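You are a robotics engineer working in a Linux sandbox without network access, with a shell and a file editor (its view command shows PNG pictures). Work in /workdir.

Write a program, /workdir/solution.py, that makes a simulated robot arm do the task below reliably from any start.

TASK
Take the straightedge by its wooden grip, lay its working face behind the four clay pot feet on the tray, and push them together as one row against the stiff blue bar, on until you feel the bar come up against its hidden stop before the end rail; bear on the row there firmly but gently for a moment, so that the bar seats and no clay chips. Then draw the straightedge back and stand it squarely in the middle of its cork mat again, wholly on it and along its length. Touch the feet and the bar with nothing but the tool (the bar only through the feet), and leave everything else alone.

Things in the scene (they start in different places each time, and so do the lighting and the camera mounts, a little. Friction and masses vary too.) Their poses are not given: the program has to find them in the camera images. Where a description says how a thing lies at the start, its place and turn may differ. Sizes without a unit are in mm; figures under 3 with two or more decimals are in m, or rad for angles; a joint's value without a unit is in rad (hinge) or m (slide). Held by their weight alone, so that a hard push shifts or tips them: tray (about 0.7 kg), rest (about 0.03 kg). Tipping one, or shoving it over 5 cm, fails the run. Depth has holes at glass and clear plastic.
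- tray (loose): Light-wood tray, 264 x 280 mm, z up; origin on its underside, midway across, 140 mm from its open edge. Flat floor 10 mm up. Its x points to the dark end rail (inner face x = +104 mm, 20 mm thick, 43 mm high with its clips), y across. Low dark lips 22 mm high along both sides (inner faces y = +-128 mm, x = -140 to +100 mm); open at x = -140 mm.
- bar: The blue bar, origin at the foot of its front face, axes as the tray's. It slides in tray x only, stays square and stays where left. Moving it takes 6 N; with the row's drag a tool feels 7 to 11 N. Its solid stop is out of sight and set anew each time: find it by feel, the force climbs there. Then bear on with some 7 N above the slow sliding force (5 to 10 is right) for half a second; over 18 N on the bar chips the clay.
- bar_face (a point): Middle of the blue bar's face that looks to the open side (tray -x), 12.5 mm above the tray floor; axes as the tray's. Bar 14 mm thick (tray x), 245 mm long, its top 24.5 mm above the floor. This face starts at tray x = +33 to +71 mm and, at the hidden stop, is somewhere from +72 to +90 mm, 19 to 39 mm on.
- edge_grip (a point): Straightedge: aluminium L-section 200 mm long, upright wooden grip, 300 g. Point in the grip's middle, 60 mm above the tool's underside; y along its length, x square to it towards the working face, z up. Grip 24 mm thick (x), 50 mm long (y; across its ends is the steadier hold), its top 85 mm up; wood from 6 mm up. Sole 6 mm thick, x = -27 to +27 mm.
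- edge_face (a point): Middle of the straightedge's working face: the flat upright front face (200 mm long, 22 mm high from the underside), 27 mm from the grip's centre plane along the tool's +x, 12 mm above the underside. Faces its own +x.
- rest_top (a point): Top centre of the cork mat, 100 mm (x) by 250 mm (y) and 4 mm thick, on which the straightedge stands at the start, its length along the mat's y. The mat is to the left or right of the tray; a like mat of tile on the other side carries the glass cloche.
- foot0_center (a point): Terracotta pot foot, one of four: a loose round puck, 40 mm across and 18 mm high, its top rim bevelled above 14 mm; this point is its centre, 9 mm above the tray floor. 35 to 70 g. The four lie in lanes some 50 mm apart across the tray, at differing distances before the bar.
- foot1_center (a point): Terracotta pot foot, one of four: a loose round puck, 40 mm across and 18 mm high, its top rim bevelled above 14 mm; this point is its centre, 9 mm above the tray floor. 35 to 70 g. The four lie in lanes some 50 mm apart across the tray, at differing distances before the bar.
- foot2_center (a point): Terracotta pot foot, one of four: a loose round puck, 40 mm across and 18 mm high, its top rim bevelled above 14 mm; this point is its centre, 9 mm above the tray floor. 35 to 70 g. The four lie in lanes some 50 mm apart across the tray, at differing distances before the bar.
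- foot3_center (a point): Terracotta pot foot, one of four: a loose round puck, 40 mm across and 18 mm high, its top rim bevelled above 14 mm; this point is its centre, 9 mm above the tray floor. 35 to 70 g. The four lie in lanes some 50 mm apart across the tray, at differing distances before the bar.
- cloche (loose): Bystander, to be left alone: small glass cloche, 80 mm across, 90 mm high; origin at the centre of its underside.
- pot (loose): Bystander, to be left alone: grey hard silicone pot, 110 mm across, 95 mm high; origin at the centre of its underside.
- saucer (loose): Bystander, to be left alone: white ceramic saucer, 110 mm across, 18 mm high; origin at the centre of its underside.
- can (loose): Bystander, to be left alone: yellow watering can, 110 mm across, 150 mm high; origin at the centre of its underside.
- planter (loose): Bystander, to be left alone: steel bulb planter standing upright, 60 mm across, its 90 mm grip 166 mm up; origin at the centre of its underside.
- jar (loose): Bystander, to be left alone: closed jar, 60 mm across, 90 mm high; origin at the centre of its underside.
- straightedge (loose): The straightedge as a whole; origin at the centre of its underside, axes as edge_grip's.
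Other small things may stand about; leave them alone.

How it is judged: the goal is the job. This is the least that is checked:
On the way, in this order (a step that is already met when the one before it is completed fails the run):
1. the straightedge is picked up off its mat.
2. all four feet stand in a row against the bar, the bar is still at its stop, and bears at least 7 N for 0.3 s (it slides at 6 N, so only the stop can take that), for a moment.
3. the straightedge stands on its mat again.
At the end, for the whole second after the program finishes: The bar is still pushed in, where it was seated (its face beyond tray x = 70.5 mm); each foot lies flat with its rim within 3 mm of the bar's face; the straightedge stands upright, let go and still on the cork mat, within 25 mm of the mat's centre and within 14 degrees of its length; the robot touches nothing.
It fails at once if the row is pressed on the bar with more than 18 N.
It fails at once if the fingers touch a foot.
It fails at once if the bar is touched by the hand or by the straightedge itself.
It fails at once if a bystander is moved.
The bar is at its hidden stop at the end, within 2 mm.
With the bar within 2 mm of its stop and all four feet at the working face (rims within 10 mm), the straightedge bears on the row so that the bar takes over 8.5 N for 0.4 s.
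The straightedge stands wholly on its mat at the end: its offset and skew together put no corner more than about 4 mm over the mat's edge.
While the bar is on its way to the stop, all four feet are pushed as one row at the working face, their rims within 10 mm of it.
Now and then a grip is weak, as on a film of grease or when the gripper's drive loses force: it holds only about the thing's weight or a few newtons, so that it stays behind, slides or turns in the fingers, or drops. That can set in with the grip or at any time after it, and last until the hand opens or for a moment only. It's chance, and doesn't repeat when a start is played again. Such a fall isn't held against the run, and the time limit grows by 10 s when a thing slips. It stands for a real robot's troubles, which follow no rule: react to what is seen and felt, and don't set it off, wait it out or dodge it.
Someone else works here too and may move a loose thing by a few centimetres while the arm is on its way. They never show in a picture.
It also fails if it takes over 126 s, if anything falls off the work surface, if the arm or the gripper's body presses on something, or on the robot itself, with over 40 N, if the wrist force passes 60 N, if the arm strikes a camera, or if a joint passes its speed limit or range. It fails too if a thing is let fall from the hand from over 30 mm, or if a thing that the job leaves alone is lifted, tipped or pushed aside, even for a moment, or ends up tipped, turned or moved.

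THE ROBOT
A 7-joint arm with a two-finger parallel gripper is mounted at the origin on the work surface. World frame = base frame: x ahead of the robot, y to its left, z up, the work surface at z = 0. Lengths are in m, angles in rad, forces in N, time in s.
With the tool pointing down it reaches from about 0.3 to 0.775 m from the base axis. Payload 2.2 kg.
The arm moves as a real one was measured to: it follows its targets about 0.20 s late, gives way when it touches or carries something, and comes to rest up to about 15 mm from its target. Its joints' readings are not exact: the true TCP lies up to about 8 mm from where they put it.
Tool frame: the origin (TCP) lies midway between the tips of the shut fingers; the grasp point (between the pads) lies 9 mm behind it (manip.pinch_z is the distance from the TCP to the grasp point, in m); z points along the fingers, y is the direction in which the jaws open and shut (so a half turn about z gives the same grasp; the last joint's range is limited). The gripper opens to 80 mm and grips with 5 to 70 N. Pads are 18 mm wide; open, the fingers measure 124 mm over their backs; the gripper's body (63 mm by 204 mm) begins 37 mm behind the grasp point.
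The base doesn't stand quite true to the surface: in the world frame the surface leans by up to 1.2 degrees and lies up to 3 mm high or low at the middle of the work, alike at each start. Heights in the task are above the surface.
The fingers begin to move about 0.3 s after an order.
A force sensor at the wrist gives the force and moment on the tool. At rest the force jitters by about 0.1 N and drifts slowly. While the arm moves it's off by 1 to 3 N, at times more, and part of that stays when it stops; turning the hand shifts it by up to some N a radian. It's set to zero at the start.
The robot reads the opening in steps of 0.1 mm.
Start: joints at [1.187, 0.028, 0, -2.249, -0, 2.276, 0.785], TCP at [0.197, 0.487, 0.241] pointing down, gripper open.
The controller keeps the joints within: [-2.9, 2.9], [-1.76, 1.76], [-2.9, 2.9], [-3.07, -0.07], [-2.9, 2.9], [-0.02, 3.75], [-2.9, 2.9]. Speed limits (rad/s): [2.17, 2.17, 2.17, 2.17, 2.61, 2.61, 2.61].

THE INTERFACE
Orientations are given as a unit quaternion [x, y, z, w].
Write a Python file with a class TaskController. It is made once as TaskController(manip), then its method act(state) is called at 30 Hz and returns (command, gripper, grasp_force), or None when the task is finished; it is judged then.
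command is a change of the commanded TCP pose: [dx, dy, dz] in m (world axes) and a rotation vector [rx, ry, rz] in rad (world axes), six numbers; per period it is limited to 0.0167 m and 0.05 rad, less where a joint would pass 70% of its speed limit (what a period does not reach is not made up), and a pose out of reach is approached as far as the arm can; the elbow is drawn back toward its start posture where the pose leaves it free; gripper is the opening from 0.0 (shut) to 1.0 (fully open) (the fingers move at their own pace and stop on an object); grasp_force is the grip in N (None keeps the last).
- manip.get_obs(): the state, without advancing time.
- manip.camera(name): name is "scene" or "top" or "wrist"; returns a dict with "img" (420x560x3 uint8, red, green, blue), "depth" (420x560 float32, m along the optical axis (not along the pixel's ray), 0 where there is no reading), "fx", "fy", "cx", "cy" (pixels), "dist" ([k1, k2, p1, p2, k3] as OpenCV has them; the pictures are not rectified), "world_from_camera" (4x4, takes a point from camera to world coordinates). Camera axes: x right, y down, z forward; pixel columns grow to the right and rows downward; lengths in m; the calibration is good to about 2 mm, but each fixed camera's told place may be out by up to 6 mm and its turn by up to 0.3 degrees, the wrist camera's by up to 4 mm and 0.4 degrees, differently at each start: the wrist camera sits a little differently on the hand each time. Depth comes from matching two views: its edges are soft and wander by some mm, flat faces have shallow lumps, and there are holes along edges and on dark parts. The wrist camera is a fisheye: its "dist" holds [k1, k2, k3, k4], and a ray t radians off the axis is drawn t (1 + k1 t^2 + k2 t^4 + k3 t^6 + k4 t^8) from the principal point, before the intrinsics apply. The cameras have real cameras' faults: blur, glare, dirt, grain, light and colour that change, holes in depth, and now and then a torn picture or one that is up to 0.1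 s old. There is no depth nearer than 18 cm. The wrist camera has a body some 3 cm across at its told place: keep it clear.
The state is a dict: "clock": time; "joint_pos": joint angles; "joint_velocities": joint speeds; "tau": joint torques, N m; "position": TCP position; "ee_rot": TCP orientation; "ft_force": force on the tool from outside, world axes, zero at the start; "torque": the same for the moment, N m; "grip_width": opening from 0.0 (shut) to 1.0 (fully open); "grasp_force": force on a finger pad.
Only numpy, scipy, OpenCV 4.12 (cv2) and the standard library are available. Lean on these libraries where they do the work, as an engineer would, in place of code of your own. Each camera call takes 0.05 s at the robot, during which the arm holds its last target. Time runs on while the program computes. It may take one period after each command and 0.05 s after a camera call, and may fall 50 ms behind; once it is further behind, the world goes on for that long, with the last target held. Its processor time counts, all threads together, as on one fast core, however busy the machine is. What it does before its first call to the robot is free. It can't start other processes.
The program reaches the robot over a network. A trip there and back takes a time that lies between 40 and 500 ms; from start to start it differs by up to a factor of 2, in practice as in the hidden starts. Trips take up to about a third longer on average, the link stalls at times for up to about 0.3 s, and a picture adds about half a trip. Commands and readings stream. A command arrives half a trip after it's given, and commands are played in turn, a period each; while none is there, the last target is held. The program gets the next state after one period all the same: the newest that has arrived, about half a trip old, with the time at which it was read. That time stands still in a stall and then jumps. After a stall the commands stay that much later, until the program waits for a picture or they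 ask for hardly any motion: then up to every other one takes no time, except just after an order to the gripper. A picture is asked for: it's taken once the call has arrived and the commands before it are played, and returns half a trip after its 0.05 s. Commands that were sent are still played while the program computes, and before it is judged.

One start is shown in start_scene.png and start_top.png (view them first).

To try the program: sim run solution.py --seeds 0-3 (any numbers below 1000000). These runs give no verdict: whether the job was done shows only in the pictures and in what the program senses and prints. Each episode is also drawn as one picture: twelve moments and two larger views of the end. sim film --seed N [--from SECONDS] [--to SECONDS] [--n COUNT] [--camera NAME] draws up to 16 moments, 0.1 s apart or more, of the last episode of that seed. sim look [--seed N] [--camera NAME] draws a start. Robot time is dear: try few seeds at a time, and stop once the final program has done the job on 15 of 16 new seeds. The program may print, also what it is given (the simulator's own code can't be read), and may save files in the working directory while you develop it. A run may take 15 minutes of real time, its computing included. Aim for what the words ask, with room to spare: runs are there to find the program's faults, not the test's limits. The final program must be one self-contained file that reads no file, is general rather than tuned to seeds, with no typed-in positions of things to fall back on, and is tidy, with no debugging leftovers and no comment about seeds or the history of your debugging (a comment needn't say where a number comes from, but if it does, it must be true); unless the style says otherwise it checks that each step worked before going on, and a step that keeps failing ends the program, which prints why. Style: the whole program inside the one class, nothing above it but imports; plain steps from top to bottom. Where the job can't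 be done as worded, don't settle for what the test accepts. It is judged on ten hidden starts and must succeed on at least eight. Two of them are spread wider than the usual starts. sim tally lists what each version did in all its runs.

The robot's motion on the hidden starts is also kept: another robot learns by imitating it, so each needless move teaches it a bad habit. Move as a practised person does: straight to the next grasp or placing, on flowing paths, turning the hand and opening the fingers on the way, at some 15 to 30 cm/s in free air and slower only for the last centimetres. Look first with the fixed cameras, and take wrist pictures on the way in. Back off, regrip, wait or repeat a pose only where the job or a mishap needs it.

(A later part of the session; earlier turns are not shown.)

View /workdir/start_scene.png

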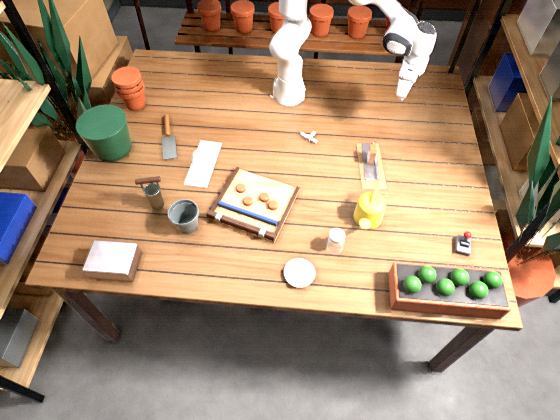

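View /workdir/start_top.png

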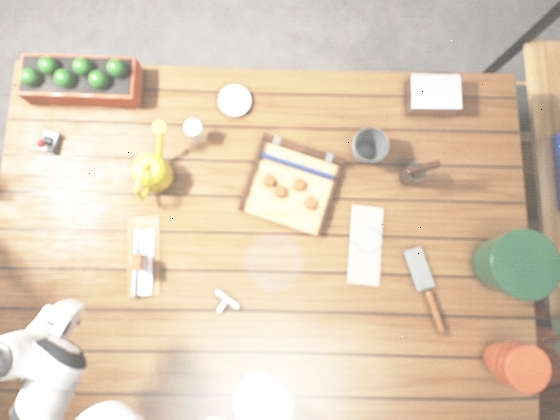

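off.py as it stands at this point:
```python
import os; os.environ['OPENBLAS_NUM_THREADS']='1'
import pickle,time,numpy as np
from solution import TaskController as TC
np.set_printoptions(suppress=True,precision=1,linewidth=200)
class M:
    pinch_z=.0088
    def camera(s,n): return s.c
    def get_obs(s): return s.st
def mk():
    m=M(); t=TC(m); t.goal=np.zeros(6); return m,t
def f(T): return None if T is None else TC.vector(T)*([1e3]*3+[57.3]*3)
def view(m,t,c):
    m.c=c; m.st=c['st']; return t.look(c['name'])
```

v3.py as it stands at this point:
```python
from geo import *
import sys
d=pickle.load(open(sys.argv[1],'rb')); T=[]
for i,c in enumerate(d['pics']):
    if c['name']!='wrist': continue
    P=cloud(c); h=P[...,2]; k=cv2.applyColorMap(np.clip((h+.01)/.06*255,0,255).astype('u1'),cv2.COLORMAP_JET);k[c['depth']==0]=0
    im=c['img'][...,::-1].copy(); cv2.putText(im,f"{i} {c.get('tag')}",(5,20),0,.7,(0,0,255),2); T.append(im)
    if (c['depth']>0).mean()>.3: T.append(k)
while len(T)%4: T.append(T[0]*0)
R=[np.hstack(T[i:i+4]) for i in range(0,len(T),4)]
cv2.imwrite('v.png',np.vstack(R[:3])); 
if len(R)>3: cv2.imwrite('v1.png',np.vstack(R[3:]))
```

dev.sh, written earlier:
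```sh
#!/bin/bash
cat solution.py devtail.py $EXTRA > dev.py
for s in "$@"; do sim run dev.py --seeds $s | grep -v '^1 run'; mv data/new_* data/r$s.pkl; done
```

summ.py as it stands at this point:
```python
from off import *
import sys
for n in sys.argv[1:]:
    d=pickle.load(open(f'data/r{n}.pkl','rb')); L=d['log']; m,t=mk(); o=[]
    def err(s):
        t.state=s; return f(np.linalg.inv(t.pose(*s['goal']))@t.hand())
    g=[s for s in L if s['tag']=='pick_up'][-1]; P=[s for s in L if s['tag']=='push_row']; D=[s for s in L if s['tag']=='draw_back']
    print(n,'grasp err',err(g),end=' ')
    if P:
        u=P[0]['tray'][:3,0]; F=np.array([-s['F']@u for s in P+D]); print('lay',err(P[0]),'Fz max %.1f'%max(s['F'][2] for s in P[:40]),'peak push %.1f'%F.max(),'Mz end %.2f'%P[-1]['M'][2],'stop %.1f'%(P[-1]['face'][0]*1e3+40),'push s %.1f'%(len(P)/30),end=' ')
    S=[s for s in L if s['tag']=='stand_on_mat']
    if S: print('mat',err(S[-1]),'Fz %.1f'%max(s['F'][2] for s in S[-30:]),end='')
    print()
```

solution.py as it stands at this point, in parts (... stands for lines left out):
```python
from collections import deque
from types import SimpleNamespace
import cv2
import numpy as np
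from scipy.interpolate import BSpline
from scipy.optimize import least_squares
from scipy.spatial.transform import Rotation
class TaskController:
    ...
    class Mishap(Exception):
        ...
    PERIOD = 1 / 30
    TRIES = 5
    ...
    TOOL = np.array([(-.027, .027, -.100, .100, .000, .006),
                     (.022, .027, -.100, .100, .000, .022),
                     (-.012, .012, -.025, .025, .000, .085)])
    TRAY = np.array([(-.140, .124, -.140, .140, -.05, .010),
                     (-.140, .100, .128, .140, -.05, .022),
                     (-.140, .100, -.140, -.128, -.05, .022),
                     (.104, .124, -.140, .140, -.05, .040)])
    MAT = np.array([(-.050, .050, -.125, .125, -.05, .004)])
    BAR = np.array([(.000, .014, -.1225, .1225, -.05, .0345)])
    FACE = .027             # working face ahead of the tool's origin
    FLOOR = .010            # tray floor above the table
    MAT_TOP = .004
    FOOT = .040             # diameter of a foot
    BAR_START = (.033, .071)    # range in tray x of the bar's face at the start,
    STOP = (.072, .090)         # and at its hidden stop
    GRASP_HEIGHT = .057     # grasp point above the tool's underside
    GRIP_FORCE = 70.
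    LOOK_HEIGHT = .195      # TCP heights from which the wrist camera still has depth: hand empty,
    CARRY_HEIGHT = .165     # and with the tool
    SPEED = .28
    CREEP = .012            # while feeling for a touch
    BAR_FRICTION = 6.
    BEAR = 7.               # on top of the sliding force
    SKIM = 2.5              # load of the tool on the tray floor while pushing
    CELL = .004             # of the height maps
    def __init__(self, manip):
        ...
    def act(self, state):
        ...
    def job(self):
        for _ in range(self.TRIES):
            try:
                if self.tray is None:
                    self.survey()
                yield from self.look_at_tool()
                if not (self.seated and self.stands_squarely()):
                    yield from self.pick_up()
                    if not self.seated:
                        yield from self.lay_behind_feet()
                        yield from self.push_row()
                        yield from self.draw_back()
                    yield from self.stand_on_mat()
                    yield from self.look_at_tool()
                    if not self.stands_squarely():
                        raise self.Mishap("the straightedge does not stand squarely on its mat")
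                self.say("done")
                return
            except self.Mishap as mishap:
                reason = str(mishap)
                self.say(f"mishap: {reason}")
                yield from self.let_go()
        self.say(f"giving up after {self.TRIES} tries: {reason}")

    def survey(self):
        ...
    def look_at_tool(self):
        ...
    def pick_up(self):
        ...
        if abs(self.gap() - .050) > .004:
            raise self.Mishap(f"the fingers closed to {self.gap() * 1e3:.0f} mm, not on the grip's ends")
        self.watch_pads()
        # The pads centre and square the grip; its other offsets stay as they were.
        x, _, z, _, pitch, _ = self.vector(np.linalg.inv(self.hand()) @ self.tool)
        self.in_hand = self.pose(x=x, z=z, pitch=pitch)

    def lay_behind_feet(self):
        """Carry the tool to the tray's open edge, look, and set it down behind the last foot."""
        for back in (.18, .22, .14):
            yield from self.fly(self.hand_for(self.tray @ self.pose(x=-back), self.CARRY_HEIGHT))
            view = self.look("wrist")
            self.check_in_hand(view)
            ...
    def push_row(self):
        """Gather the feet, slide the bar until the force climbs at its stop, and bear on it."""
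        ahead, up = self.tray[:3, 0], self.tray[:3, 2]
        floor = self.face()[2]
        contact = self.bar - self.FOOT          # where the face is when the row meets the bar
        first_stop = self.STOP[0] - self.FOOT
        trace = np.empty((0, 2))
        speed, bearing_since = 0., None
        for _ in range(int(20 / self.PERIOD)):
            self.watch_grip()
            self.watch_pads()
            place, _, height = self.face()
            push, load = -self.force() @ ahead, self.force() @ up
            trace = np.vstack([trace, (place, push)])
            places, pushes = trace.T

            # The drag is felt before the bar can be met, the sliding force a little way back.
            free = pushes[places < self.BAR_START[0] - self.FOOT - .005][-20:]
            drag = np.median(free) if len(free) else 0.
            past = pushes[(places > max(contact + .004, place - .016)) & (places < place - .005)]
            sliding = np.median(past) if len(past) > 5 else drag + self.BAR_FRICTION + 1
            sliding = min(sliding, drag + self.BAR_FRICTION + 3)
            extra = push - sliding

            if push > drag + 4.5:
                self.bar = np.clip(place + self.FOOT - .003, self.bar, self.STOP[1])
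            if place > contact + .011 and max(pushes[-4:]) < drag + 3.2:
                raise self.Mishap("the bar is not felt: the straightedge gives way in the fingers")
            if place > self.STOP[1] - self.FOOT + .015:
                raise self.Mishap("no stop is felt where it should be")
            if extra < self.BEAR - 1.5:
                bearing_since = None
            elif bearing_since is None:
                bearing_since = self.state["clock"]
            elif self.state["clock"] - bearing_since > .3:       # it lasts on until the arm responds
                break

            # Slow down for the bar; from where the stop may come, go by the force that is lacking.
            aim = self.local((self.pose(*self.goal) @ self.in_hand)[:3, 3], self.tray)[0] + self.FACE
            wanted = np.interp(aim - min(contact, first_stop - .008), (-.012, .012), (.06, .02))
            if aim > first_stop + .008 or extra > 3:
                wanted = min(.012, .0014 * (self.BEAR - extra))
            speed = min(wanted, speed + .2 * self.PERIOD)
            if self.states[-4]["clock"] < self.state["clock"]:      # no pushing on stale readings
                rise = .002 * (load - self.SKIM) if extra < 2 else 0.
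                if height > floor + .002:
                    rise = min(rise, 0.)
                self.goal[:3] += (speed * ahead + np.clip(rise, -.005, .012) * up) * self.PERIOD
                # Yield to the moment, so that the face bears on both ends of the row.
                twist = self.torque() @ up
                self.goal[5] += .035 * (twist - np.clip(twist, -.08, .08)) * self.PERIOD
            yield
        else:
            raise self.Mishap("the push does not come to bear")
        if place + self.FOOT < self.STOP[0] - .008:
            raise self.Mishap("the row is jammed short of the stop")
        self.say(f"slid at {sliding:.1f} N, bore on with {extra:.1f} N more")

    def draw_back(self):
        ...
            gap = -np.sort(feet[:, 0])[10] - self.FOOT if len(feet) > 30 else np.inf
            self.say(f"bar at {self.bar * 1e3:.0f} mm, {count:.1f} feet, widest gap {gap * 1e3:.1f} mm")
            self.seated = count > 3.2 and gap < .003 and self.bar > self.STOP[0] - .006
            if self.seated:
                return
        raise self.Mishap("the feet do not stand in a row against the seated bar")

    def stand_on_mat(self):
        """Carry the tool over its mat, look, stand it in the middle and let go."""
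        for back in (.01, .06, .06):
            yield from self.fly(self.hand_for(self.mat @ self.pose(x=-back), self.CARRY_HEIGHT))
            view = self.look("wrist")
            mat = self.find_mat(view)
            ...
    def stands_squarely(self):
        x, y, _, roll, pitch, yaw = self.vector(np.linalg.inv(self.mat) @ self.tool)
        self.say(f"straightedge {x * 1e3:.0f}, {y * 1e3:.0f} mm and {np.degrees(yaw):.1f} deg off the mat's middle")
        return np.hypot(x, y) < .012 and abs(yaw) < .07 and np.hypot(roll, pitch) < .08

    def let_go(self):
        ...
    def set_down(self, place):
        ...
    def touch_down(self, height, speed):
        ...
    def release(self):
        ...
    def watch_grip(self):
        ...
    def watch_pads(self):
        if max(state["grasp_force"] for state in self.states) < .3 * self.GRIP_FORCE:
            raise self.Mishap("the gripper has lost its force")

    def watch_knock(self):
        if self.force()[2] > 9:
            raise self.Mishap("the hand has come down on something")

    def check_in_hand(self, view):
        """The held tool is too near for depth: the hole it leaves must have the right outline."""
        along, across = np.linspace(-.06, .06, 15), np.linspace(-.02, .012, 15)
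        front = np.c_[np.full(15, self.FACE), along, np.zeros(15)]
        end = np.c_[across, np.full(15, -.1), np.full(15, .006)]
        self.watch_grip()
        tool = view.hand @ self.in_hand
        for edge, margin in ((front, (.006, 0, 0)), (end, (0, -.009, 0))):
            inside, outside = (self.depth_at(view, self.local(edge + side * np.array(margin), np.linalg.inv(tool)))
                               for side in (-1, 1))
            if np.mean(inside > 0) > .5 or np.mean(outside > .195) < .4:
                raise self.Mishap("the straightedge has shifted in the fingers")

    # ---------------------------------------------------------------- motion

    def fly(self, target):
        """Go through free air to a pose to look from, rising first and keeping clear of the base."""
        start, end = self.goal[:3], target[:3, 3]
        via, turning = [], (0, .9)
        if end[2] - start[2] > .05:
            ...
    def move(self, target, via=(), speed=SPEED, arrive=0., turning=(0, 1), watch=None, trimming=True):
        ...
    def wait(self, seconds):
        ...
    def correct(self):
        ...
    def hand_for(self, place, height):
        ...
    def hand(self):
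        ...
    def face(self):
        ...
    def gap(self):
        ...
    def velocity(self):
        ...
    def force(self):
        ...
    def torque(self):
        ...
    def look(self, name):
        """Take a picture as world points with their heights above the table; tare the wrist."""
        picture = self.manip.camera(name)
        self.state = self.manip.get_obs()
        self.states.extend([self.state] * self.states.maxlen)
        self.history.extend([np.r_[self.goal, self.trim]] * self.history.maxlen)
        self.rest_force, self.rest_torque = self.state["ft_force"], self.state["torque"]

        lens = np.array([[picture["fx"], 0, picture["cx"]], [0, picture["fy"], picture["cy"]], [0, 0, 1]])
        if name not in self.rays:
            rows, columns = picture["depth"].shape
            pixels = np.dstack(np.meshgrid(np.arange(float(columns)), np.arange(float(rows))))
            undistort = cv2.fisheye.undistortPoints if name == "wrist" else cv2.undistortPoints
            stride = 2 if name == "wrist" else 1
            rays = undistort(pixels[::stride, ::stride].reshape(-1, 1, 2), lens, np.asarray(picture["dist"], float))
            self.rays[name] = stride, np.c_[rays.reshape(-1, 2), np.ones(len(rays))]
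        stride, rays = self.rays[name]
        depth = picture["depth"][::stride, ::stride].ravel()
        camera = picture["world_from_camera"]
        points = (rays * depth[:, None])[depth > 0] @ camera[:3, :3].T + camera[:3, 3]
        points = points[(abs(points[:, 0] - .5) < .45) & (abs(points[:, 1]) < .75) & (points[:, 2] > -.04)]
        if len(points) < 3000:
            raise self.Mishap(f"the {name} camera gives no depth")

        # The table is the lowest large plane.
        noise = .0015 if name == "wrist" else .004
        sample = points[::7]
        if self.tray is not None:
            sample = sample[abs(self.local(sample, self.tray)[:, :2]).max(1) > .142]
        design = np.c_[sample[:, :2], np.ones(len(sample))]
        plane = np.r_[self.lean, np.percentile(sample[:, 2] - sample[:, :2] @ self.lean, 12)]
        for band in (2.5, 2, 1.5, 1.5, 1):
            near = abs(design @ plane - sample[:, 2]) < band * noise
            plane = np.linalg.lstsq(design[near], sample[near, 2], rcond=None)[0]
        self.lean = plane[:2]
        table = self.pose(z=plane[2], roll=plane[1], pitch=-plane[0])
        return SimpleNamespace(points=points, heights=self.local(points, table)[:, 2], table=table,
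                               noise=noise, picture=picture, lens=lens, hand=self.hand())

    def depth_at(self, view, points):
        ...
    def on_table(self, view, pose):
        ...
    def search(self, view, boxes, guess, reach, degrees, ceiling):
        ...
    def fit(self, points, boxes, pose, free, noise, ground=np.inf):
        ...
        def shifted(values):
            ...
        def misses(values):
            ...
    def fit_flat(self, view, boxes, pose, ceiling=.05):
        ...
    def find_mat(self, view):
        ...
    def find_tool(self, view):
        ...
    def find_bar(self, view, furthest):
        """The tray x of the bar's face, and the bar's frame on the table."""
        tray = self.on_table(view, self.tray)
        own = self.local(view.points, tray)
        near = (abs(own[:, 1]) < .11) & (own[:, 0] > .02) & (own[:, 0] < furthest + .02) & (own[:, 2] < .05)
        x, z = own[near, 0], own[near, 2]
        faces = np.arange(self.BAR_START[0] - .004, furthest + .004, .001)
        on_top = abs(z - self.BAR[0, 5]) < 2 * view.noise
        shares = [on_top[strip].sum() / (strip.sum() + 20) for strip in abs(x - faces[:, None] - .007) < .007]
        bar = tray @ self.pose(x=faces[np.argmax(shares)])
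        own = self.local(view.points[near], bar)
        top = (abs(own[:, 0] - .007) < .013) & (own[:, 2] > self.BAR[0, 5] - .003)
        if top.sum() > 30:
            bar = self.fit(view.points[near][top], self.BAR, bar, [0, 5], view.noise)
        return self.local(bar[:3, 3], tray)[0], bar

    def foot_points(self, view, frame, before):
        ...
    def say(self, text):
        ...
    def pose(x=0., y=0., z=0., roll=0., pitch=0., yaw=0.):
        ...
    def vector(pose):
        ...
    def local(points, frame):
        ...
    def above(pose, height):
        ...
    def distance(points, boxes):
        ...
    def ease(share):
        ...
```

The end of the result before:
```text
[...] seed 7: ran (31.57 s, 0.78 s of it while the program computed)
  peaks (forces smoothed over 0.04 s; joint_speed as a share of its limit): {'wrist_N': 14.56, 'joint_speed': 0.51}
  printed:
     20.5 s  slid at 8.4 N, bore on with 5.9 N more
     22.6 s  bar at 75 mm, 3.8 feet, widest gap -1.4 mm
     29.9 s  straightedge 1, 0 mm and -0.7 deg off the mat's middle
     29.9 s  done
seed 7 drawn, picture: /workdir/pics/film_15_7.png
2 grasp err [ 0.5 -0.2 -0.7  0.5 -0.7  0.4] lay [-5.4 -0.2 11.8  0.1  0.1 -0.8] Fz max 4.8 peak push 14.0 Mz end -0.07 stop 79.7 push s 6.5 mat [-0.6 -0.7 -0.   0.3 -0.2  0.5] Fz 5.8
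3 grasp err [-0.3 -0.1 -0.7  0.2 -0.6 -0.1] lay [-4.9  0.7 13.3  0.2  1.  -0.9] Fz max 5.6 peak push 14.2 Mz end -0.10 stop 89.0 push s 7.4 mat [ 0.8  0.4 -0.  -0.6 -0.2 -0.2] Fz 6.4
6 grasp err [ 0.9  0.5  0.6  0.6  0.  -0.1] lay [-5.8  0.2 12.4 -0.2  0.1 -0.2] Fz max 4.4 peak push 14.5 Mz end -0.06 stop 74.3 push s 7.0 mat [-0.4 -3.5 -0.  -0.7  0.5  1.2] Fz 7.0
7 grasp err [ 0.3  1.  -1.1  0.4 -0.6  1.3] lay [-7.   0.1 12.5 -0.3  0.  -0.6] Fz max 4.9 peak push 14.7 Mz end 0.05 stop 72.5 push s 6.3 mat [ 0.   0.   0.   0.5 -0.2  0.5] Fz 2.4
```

```bash
cd /workdir; python3 - <<'E'
s=open('solution.py').read()
def rep(a,b):
    global s
    assert s.count(a)==1,(s.count(a),a); s=s.replace(a,b)
rep("min(.012, .0014 * (self.BEAR - extra))","min(.012, .0012 * (self.BEAR + 1 - extra))")
rep("extra < self.BEAR - 1.5","extra < self.BEAR - 1")
rep("np.hypot(x, y) < .012","np.hypot(x, y) < .014")
open('solution.py','w').write(s)
E
cat > marg.py <<'E'
from off import *
import sys
for n in sys.argv[1:]:
    d=pickle.load(open(f'data/r{n}.pkl','rb')); m,t=mk(); o=t.search
    def S(*a):
        r=o(*a); print('sc%.2f'%r[1],end=' '); return r
    t.search=S; print('run',n)
    for c in d['pics'][1:]:
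        for k,v in c['know'].items(): setattr(t,k,v)
        v=view(m,t,c); print('  ',c['tag'],end=' ')
        if c['tag'] in('look_at_tool','pick_up','check_mat'):
            a=t.find_tool(v)
            if a is None: print('NONE'); continue
            own=t.local(v.points,a); over=(own[:,2]>.003)&(abs(own[:,0])<.03)&(abs(own[:,1])<.1)&(v.heights<.13); h=abs(t.distance(own[over],t.TOOL))<.002
            print('share %.2f'%(h.sum()/(len(h)+100)),'moved',f(np.linalg.inv(t.tool)@a),'lean',t.lean*57,end='')
        else:
            if c['tag']=='lay_behind_feet':
                T,_=t.search(v,t.TRAY,t.tray,(.07,.07),np.arange(-18,19,3),.032); print('moved',f(np.linalg.inv(t.tray)@t.fit_flat(v,t.TRAY,T)),end=' ')
            if c['tag']=='stand_on_mat':
                T=t.find_mat(v); print('moved',f(np.linalg.inv(t.mat)@T),end=' ')
            ih=t.in_hand
            for ax,sc in ((0,1e-3),(1,1e-3),(2,1e-3),(4,1/57.3)):
                ok=[]
                for q in range(-30,31):
                    s6=np.zeros(6); s6[ax]=q*sc; t.in_hand=t.pose(z=.009)@t.pose(*s6)@t.pose(z=-.009)@ih
                    try: t.check_in_hand(v); ok.append(q)
                    except t.Mishap: pass
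                print('xyzrp'[ax],(min(ok),max(ok)) if ok else None,end=' ')
        print()
E
python3 marg.py 0 5 2 3 6 7
```

```text
run 0
   pick_up sc0.91 share 0.96 moved [-5.5 -0.7 13.   0.1  1.3  0.8] lean [-0.5 -0.7]
   lay_behind_feet sc0.93 moved [ 0.2  2.9 11.7  0.5 -1.2  1.6] x (-4, 7) y (-13, 4) z (-7, 14) p (-9, 5) 
   draw_back x (-1, 11) y (-12, 5) z (-9, 3) p (-13, 1) 
   stand_on_mat sc0.97 moved [ 0.2 -1.4  0.  -0.2 -0.  -0.3] x (-2, 9) y (-11, 6) z (-10, 8) p (-11, 3) 
   check_mat sc0.92 share 0.96 moved [-1.8 -2.6 -1.5  0.4  0.1 -1.1] lean [-0.4 -0.7]
run 5
   pick_up sc0.91 share 0.96 moved [ 5.5 -7.5 11.6 -1.1 -0.5 -0.6] lean [0.5 0.8]
   lay_behind_feet sc0.93 moved [11.7  3.2 10.7 -0.3 -1.2  1.2] x (-5, 6) y (-13, 4) z (-6, 15) p (-8, 6) 
   draw_back x (-4, 8) y (-11, 6) z (-11, 11) p (-9, 4) 
   stand_on_mat sc0.98 moved [-0.2  1.8 -0.  -0.  -0.1 -0.1] x (-4, 7) y (-10, 7) z (-12, 13) p (-8, 5) 
   check_mat sc0.90 share 0.96 moved [ 1.8 -5.9 -1.7  0.3 -0.3 -0.5] lean [0.5 0.8]
run 2
   look_at_tool sc0.90 share 0.96 moved [-9.8 -3.7  5.1 -0.5  1.2 -4. ] lean [-0.  -0.6]
   lay_behind_feet sc0.93 moved [-2.3 -0.1  3.2 -0.4 -0.9  1.6] x (-3, 9) y (-12, 6) z (-10, 8) p (-11, 3) 
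   draw_back x (-2, 10) y (-10, 7) z (-11, 5) p (-13, 2) 
   stand_on_mat sc0.98 moved [ 0.2  0.5 -0.1 -0.2  0.   0. ] x (-4, 7) y (-10, 7) z (-12, 12) p (-9, 4) 
   look_at_tool sc0.91 share 0.96 moved [-0.8 -3.1 -0.6 -0.4  0.2 -0.3] lean [ 0.1 -0.6]
run 3
   look_at_tool sc0.90 share 0.96 moved [ 3.9 -4.7  1.6 -0.6  0.6  0.8] lean [-0.2 -0.5]
   lay_behind_feet sc0.93 moved [ 8.8  7.   1.9 -0.  -1.   2.7] x (-3, 8) y (-10, 7) z (-12, 11) p (-10, 4) 
   draw_back x (0, 11) y (-11, 6) z (-12, 2) p (-14, 1) 
   stand_on_mat sc0.98 moved [ 0.  -0.1 -0.3 -0.   0.  -0. ] x (-4, 7) y (-10, 7) z (-12, 13) p (-9, 5) 
   look_at_tool sc0.92 share 0.95 moved [-2.1 -1.8 -0.3  0.1  0.  -0.2] lean [-0.2 -0.6]
run 6
   look_at_tool sc0.91 share 0.96 moved [ 6.  -6.7 16.2 -0.9 -0.6  2.1] lean [0.3 0.6]
   lay_behind_feet sc0.92 moved [ 7.5  5.  13.   0.1 -0.9  1.4] x (-4, 7) y (-13, 5) z (-8, 12) p (-9, 5) 
   draw_back x (-2, 9) y (-12, 5) z (-9, 7) p (-11, 3) 
   stand_on_mat sc0.98 moved [-0.3  0.2 -0.1 -0.1 -0.   0.1] x (-4, 7) y (-11, 7) z (-11, 13) p (-8, 5) 
   look_at_tool sc0.92 share 0.96 moved [ 0.9 -7.3 -1.2  0.1 -0.1 -0.1] lean [0.3 0.5]
run 7
   look_at_tool sc0.90 share 0.96 moved [-3.1 -1.8  9.9 -0.1  1.3  4.4] lean [ 0.  -0.8]
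   lay_behind_feet sc0.93 moved [ 7.9  7.1  7.8 -0.1 -0.7  2.3] x (-2, 10) y (-10, 7) z (-13, 6) p (-13, 2) 
   draw_back x (-1, 10) y (-11, 7) z (-11, 5) p (-13, 2) 
   stand_on_mat sc0.98 moved [ 0.5 -0.   0.  -0.2 -0.  -0.2] x (-2, 9) y (-9, 8) z (-13, 6) p (-12, 2) 
   look_at_tool sc0.91 share 0.96 moved [-1.4 -1.5 -0.7 -0.5  0.6 -1.4] lean [ 0.1 -0.7]
```

```bash
cd /workdir; python3 - <<'E'
s=open('solution.py').read()
i=s.index("    def check_in_hand"); j=s.index("    # ---------------------------------------------------------------- motion")
s=s[:i]+'''    def check_in_hand(self, view):
        """The held tool is too near for depth: the hole it leaves must have the right outline."""
        self.watch_grip()
        spill = .0025                           # the hole is a little larger than the tool
        front = np.linspace((self.FACE + spill, -.06, 0), (self.FACE + spill, .06, 0), 15)
        end = np.linspace((-.02, -.1 - spill, .006), (.012, -.1 - spill, .006), 15)
        world = np.linalg.inv(self.hand() @ self.in_hand)
        for edge, margin in ((front, (.007, 0, 0)), (end, (0, -.009, 0))):
            inside = self.depth_at(view, self.local(edge - margin, world))
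            outside = self.depth_at(view, self.local(edge + margin, world))
            if np.mean(inside > 0) > .5 or np.mean(outside > .195) < .3:
                raise self.Mishap("the straightedge has shifted in the fingers")

'''+s[j:]
s=s.replace("lens=lens, hand=self.hand())","lens=lens)")
open('solution.py','w').write(s)
E
python3 marg.py 0 7 | grep -v share; ./dev.sh 8 9 10 11 12 13; python3 summ.py 8 9 10 11 12 13;  python3 marg.py 8 9 10 11 12 13
```

```text
run 0
   lay_behind_feet sc0.93 moved [ 0.2  2.9 11.7  0.5 -1.2  1.6] x (-8, 6) y (-11, 7) z (-11, 17) p (-7, 9) 
   draw_back x (-4, 9) y (-9, 8) z (-13, 14) p (-12, 5) 
   stand_on_mat sc0.97 moved [ 0.2 -1.4  0.  -0.2 -0.  -0.3] x (-6, 7) y (-9, 8) z (-14, 14) p (-9, 7) 
run 7
   lay_behind_feet sc0.93 moved [ 7.9  7.1  7.8 -0.1 -0.7  2.3] x (-6, 8) y (-7, 10) z (-17, 12) p (-11, 7) 
   draw_back x (-5, 9) y (-8, 9) z (-16, 14) p (-11, 6) 
   stand_on_mat sc0.98 moved [ 0.5 -0.   0.  -0.2 -0.  -0.2] x (-6, 8) y (-7, 11) z (-18, 11) p (-10, 7) 
seed 8: ran (29.05 s, 0.86 s of it while the program computed)
  peaks (forces smoothed over 0.04 s; joint_speed as a share of its limit): {'wrist_N': 14.84, 'joint_speed': 0.3}
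  printed:
     17.9 s  slid at 7.5 N, bore on with 6.6 N more
     20.0 s  bar at 75 mm, 3.7 feet, widest gap -1.7 mm
     27.4 s  straightedge -3, 0 mm and 0.5 deg off the mat's middle
     27.4 s  done
seed 8 drawn, picture: /workdir/pics/film_16_8.png
seed 9: ran (29.97 s, 0.9 s of it while the program computed)
  peaks (forces smoothed over 0.04 s; joint_speed as a share of its limit): {'wrist_N': 14.98, 'joint_speed': 0.39}
  printed:
     18.7 s  slid at 7.8 N, bore on with 6.4 N more
     20.9 s  bar at 89 mm, 3.8 feet, widest gap -0.0 mm
     28.3 s  straightedge -1, -5 mm and -1.1 deg off the mat's middle
     28.3 s  done
seed 9 drawn, picture: /workdir/pics/film_17_9.png
seed 10: ran (33.92 s, 0.79 s of it while the program computed)
  peaks (forces smoothed over 0.04 s; joint_speed as a share of its limit): {'wrist_N': 14.95, 'joint_speed': 0.53}
  printed:
     22.0 s  slid at 7.6 N, bore on with 6.6 N more
     24.1 s  bar at 90 mm, 3.7 feet, widest gap -0.0 mm
     32.3 s  straightedge -1, 1 mm and -0.0 deg off the mat's middle
     32.3 s  done
seed 10 drawn, picture: /workdir/pics/film_18_10.png
seed 11: ran (30.97 s, 0.76 s of it while the program computed)
  peaks (forces smoothed over 0.04 s; joint_speed as a share of its limit): {'wrist_N': 15.48, 'joint_speed': 0.39}
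  printed:
     19.3 s  slid at 7.7 N, bore on with 6.7 N more
     21.5 s  bar at 78 mm, 3.7 feet, widest gap -1.9 mm
     29.3 s  straightedge 2, -6 mm and -0.2 deg off the mat's middle
     29.3 s  done
seed 11 drawn, picture: /workdir/pics/film_19_11.png
seed 12: ran (34.02 s, 0.73 s of it while the program computed)
  peaks (forces smoothed over 0.04 s; joint_speed as a share of its limit): {'wrist_N': 14.66, 'joint_speed': 0.52}
  printed:
     21.7 s  slid at 7.2 N, bore on with 6.6 N more
     24.0 s  bar at 92 mm, 3.7 feet, widest gap -0.6 mm
     32.2 s  straightedge 1, 3 mm and -0.2 deg off the mat's middle
     32.2 s  done
seed 12 drawn, picture: /workdir/pics/film_20_12.png
seed 13: ran (31.79 s, 0.78 s of it while the program computed)
  peaks (forces smoothed over 0.04 s; joint_speed as a share of its limit): {'wrist_N': 15.32, 'joint_speed': 0.54}
  printed:
     20.4 s  slid at 7.9 N, bore on with 6.6 N more
     22.7 s  bar at 87 mm, 3.8 feet, widest gap -0.6 mm
     30.1 s  straightedge -1, -3 mm and 0.3 deg off the mat's middle
     30.1 s  done
seed 13 drawn, picture: /workdir/pics/film_21_13.png
8 grasp err [-3.2  3.4  1.1  0.1  0.3 -0. ] lay [-5.8  0.  12.6 -0.3  0.8 -0.6] Fz max 4.4 peak push 14.5 Mz end 0.03 stop 74.7 push s 7.1 mat [-1.1  0.4  0.  -0.4 -0.3  0.3] Fz 5.9
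9 grasp err [-0.3  1.5 -2.   0.9  0.   0.8] lay [-6.3  0.5 12.3 -0.1  0.2 -0.1] Fz max 4.4 peak push 14.7 Mz end -0.02 stop 87.1 push s 7.5 mat [-0.2 -2.5 -0.   0.   0.4 -0.2] Fz 6.2
10 grasp err [ 0.6 -0.8  0.2  0.3 -1.   0.1] lay [-5.2  0.3 13.   0.   0.1 -0.6] Fz max 5.4 peak push 14.7 Mz end 0.06 stop 86.9 push s 7.9 mat [-1.2 -1.   0.   0.1 -0.2  0. ] Fz 6.2
11 grasp err [1.4 0.7 1.2 0.4 0.  0.9] lay [-7.9 -0.2 13.3 -0.2  0.6 -0.1] Fz max 4.1 peak push 14.8 Mz end -0.05 stop 77.7 push s 7.5 mat [ 2.2 -3.6 -0.1 -0.8  0.5  0.3] Fz 9.9
12 grasp err [-0.4 -1.  -0.   0.2 -0.6 -0.1] lay [-8.1  2.1 14.3  0.5  0.5 -1. ] Fz max 5.8 peak push 14.5 Mz end 0.06 stop 89.6 push s 7.7 mat [ 1.1  1.  -0.  -0.7 -0.2 -0.2] Fz 6.0
13 grasp err [ 0.7  0.2 -0.3  0.7 -0.6  0.2] lay [-5.5 -1.1 12.   0.   0.2 -0.4] Fz max 5.2 peak push 14.9 Mz end 0.02 stop 84.8 push s 7.3 mat [-1.1 -0.7  0.   0.2 -0.   0.3] Fz 5.5
run 8
   look_at_tool sc0.89 share 0.96 moved [ 5.6 -8.2  4.9 -1.3 -0.4  5.4] lean [0.6 0.6]
   lay_behind_feet sc0.93 moved [ 7.5  1.7  3.5 -0.8 -0.9  0.6] x (-8, 5) y (-6, 12) z (-16, 26) p (-6, 9) 
   draw_back x (-7, 6) y (-5, 12) z (-21, 9) p (-8, 8) 
   stand_on_mat sc0.98 moved [-0.7  0.5 -0.3  0.   0.   0.1] x (-7, 6) y (-5, 12) z (-19, 9) p (-7, 9) 
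   look_at_tool sc0.94 share 0.96 moved [-0.  -4.  -0.3 -0.1  0.4  0.1] lean [0.6 0.6]
run 9
   look_at_tool sc0.92 share 0.96 moved [ 7.7  1.2  8.9 -1.2 -0.3 -1.4] lean [0.5 1. ]
   lay_behind_feet sc0.92 moved [-2.  -2.2  7.4 -0.6 -1.2  0.8] x (-8, 5) y (-11, 6) z (-10, 18) p (-7, 10) 
   draw_back x (-7, 7) y (-10, 7) z (-11, 16) p (-9, 8) 
   stand_on_mat sc0.98 moved [-0.6  0.1 -0.1 -0.1 -0.1 -0.3] x (-6, 7) y (-8, 9) z (-16, 19) p (-9, 8) 
   look_at_tool sc0.92 share 0.96 moved [ 0.7 -5.8 -1.  -0.4 -0.5 -1.2] lean [0.5 1. ]
run 10
   look_at_tool sc0.89 share 0.96 moved [-8.2 -8.7  7.2 -0.3  1.1  5. ] lean [-0.3 -0.5]
   lay_behind_feet sc0.92 moved [ 3.8 10.1  5.2  0.1 -1.2  1.4] x (-7, 6) y (-6, 11) z (-19, 10) p (-8, 8) 
   draw_back x (-5, 9) y (-5, 12) z (-22, 8) p (-11, 5) 
   stand_on_mat sc0.97 moved [-0.7 -0.5 -0.1 -0.2  0.   0. ] x (-4, 10) y (-6, 11) z (-20, 10) p (-12, 5) 
   look_at_tool sc0.93 share 0.96 moved [-1.5  1.6 -0.4 -0.3  0.5 -0.1] lean [-0.2 -0.6]
run 11
   look_at_tool sc0.90 share 0.96 moved [ -0.8 -19.5  13.8  -1.4  -0.6  -5.3] lean [0.7 0.9]
   lay_behind_feet sc0.91 moved [ 8.6  3.9 12.3 -0.3 -1.2  2. ] x (-9, 5) y (-10, 8) z (-13, 16) p (-6, 10) 
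   draw_back x (-8, 5) y (-9, 8) z (-15, 14) p (-7, 9) 
   stand_on_mat sc0.98 moved [ 0.   0.6  0.1 -0.  -0.1  0. ] x (-9, 4) y (-7, 10) z (-13, 11) p (-5, 10) 
   look_at_tool sc0.89 share 0.96 moved [ 2.  -6.7 -1.8  0.2 -0.4 -0.5] lean [0.7 0.9]
run 12
   look_at_tool sc0.90 share 0.96 moved [-5.2 -6.9 12.7 -0.5  1.   1.9] lean [-0.2 -0.5]
   lay_behind_feet sc0.93 moved [ 6.6  0.6 10.6 -0.2 -1.   2.3] x (-7, 6) y (-7, 10) z (-17, 12) p (-8, 8) 
   draw_back x (-5, 8) y (-6, 11) z (-19, 11) p (-11, 6) 
   stand_on_mat sc0.98 moved [ 0.  -0.1 -0.2 -0.  -0.   0.2] x (-7, 6) y (-7, 10) z (-18, 12) p (-8, 8) 
   look_at_tool sc0.93 share 0.96 moved [-2.9 -1.9 -0.5  0.3  0.5 -0.3] lean [-0.3 -0.5]
run 13
   look_at_tool sc0.93 share 0.97 moved [-6.2 -3.4 13.4 -0.7  0.5 -0.2] lean [ 0.2 -0.3]
   lay_behind_feet sc0.92 moved [ 3.8 -3.2 12.6 -0.2 -1.2  0. ] x (-7, 6) y (-11, 6) z (-11, 17) p (-8, 8) 
   draw_back x (-6, 7) y (-9, 8) z (-13, 15) p (-10, 7) 
   stand_on_mat sc0.98 moved [ 0.1 -0.7 -0.1 -0.1 -0.1  0.2] x (-8, 1) y (-30, 8) z (-13, 4) p (-2, 9) 
   look_at_tool sc0.91 share 0.96 moved [-1.2 -5.7 -0.6 -0.6  0.1 -0.2] lean [ 0.3 -0.3]
```

```bash
cd /workdir; python3 v3.py data/r13.pkl
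```

View /workdir/v.png

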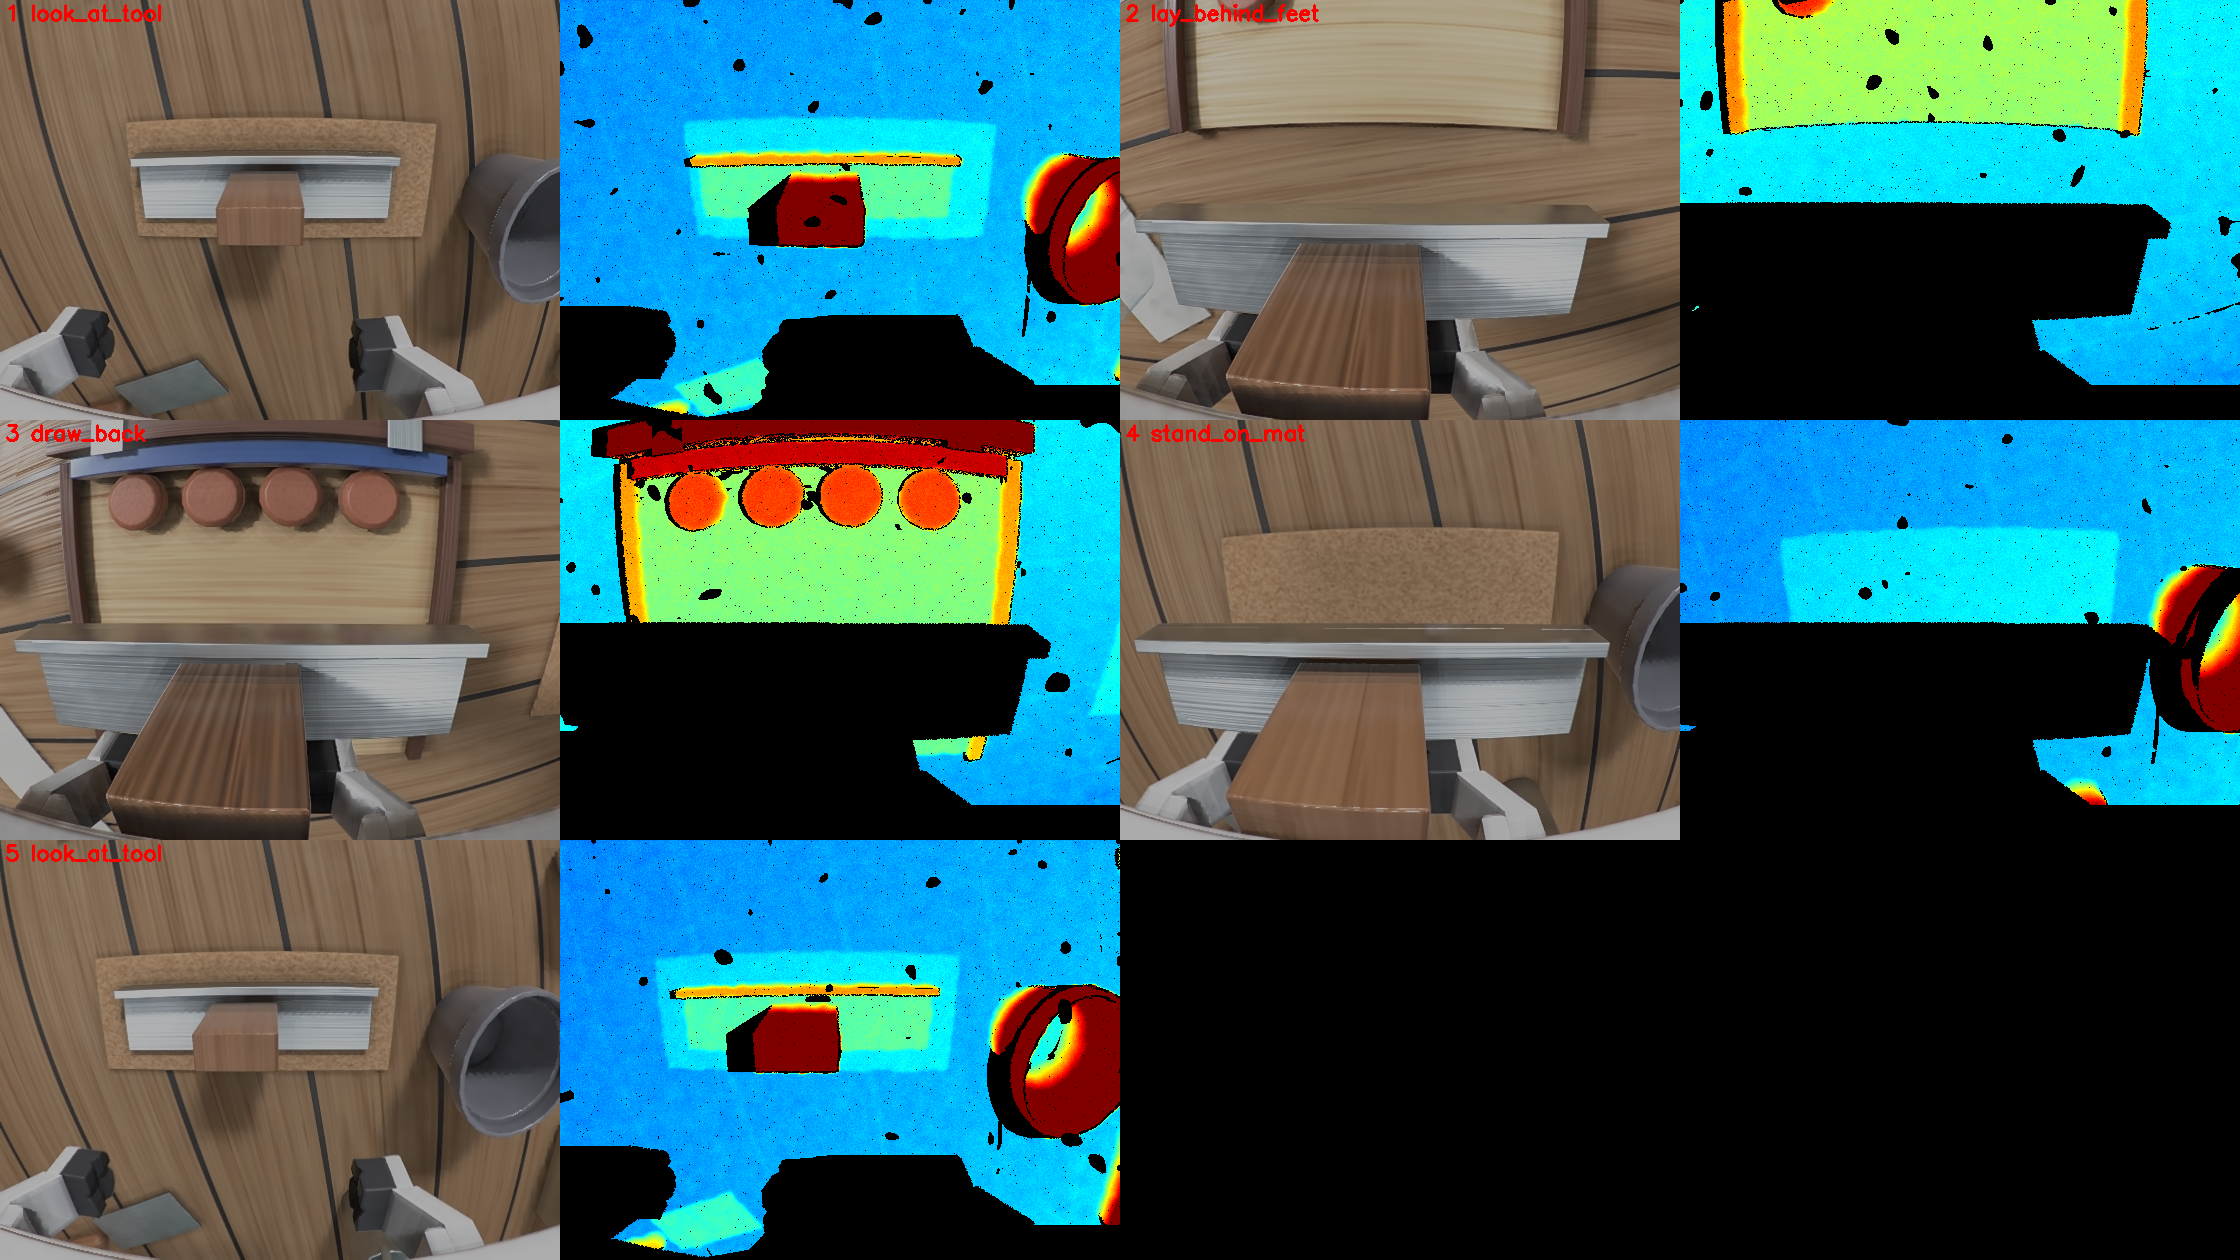

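```bash
cd /workdir; python3 - <<'E'
s=open('solution.py').read()
i=s.index("        world = np.linalg.inv(self.hand() @ self.in_hand)"); j=s.index("    # ---------------------------------------------------------------- motion")
s=s[:i]+'''        world = np.linalg.inv(self.hand() @ self.in_hand)
        before, behind, within = (np.mean(self.depth_at(view, self.local(line, world)) > 0) for line in
                                  (front + (.008, 0, 0), front - (.007, 0, 0), end + (0, .009, 0)))
        if before < .3 or behind > .5 or within > .5:
            raise self.Mishap("the straightedge has shifted in the fingers")

'''+s[j:]
a="(own[:, 2] > self.BAR[0, 5] - .003)"; assert a in s
s=s.replace(a,"(abs(own[:, 2] - self.BAR[0, 5]) < 1.5 * view.noise)")
open('solution.py','w').write(s)
E
cat > t2.py <<'E'
from off import *
for n in (0,5,2,3,6,7,8,9,10,11,12,13):
    d=pickle.load(open(f'data/r{n}.pkl','rb')); m,t=mk()
    c=d['pics'][0]; m.c=c; m.st=c['st']; t.survey(); b0=t.bar
    c=[c for c in d['pics'] if c['tag']=='draw_back'][0]
    for k,v in c['know'].items(): setattr(t,k,v)
    v=view(m,t,c); b,fr=t.find_bar(v,.09); ft=t.foot_points(v,fr,-.003)
    P=[s for s in d['log'] if s['tag']=='push_row']; u=t.tray[:3,0]; F=np.array([-s['F']@u for s in P]); x=np.array([s['face'][0] for s in P])
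    print(n,'bar top %.1f felt %.1f | end seen %.1f felt %.1f gap %.1f'%(b0*1e3,x[np.argmax(F>5.5)]*1e3+40,b*1e3,x[-1]*1e3+40,(-np.sort(ft[:,0])[10]-.04)*1e3),'drag %.1f'%np.median(F[x<-.012][-20:]), 'start %.0f'%(x[0]*1e3))
E
python3 t2.py
cat > injA.py <<'E'
def _inj(s,r):
    # drop while crossing the lip outbound; later a drop on the way back
    s.k=getattr(s,'k',{}); c,o,f=r
    if s.in_hand is not None:
        y=abs(s.face()[1])
        if s.tag=='lay_behind_feet' and y<.2 and 'a' not in s.k: s.k['a']=14
        if s.tag=='stand_on_mat' and y>.06 and 'b' not in s.k: s.k['b']=14
    for k in s.k:
        if s.k[k]>0: s.k[k]-=1; o=.70
    return c,o,f
TaskController.inject=_inj
E
cat > injB.py <<'E'
def _inj(s,r):
    # weak grip from the set-down on the tray until the hand opens
    c,o,f=r; s.w=getattr(s,'w',0)
    if s.w==0 and s.tag=='push_row': s.w=1
    if s.w==1 and o>.5: s.w=2
    return c,o,(5. if s.w==1 else f)
TaskController.inject=_inj
TaskController.watch_pads=lambda s: None
E
EXTRA=injA.py ./dev.sh 14;  EXTRA=injB.py ./dev.sh 15
```

```text
0 bar top 46.0 felt 45.7 | end seen 74.8 felt 73.0 gap -1.4 drag 1.2 start -70
5 bar top 58.3 felt 55.1 | end seen 76.6 felt 77.1 gap -2.0 drag 1.9 start -94
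2 bar top 58.7 felt 57.8 | end seen 81.8 felt 79.7 gap -1.4 drag 1.2 start -73
3 bar top 57.6 felt 55.3 | end seen 91.3 felt 89.0 gap -1.1 drag 1.3 start -88
6 bar top 37.5 felt 38.0 | end seen 74.4 felt 74.3 gap -1.6 drag 1.5 start -84
7 bar top 47.8 felt 43.7 | end seen 75.2 felt 72.5 gap -1.2 drag 2.1 start -84
8 bar top 45.3 felt 42.5 | end seen 74.5 felt 74.7 gap -1.8 drag 0.9 start -88
9 bar top 65.4 felt 67.1 | end seen 88.1 felt 87.1 gap -0.9 drag 0.8 start -89
10 bar top 51.0 felt 53.3 | end seen 89.5 felt 86.9 gap -1.0 drag 1.1 start -82
11 bar top 47.1 felt 48.4 | end seen 78.2 felt 77.7 gap -1.7 drag 1.8 start -85
12 bar top 69.4 felt 68.1 | end seen 91.0 felt 89.6 gap -1.3 drag 0.6 start -85
13 bar top 66.0 felt 64.2 | end seen 86.2 felt 84.8 gap -1.5 drag 1.8 start -89
seed 14: ran (44.05 s, 1.45 s of it while the program computed)
  peaks (forces smoothed over 0.04 s; joint_speed as a share of its limit): {'wrist_N': 17.73, 'joint_speed': 0.38}
  printed:
      9.3 s  mishap: the straightedge has shifted in the fingers
     22.2 s  mishap: the fingers closed to 34 mm, not on the grip's ends
     28.5 s  mishap: the fingers closed to 40 mm, not on the grip's ends
     34.6 s  mishap: the fingers closed to 39 mm, not on the grip's ends
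     40.4 s  mishap: the fingers closed to 39 mm, not on the grip's ends
     42.4 s  giving up after 5 tries: the fingers closed to 39 mm, not on the grip's ends
seed 14 drawn, picture: /workdir/pics/film_22_14.png
seed 15: ran (46.57 s, 1.02 s of it while the program computed)
  peaks (forces smoothed over 0.04 s; joint_speed as a share of its limit): {'wrist_N': 14.37, 'joint_speed': 0.41}
  printed:
     15.3 s  mishap: the bar is not felt: the straightedge gives way in the fingers
     34.8 s  slid at 7.6 N, bore on with 6.3 N more
     37.0 s  bar at 90 mm, 3.8 feet, widest gap -1.2 mm
     44.9 s  straightedge -6, 2 mm and 0.7 deg off the mat's middle
     44.9 s  done
seed 15 drawn, picture: /workdir/pics/film_23_15.png
```

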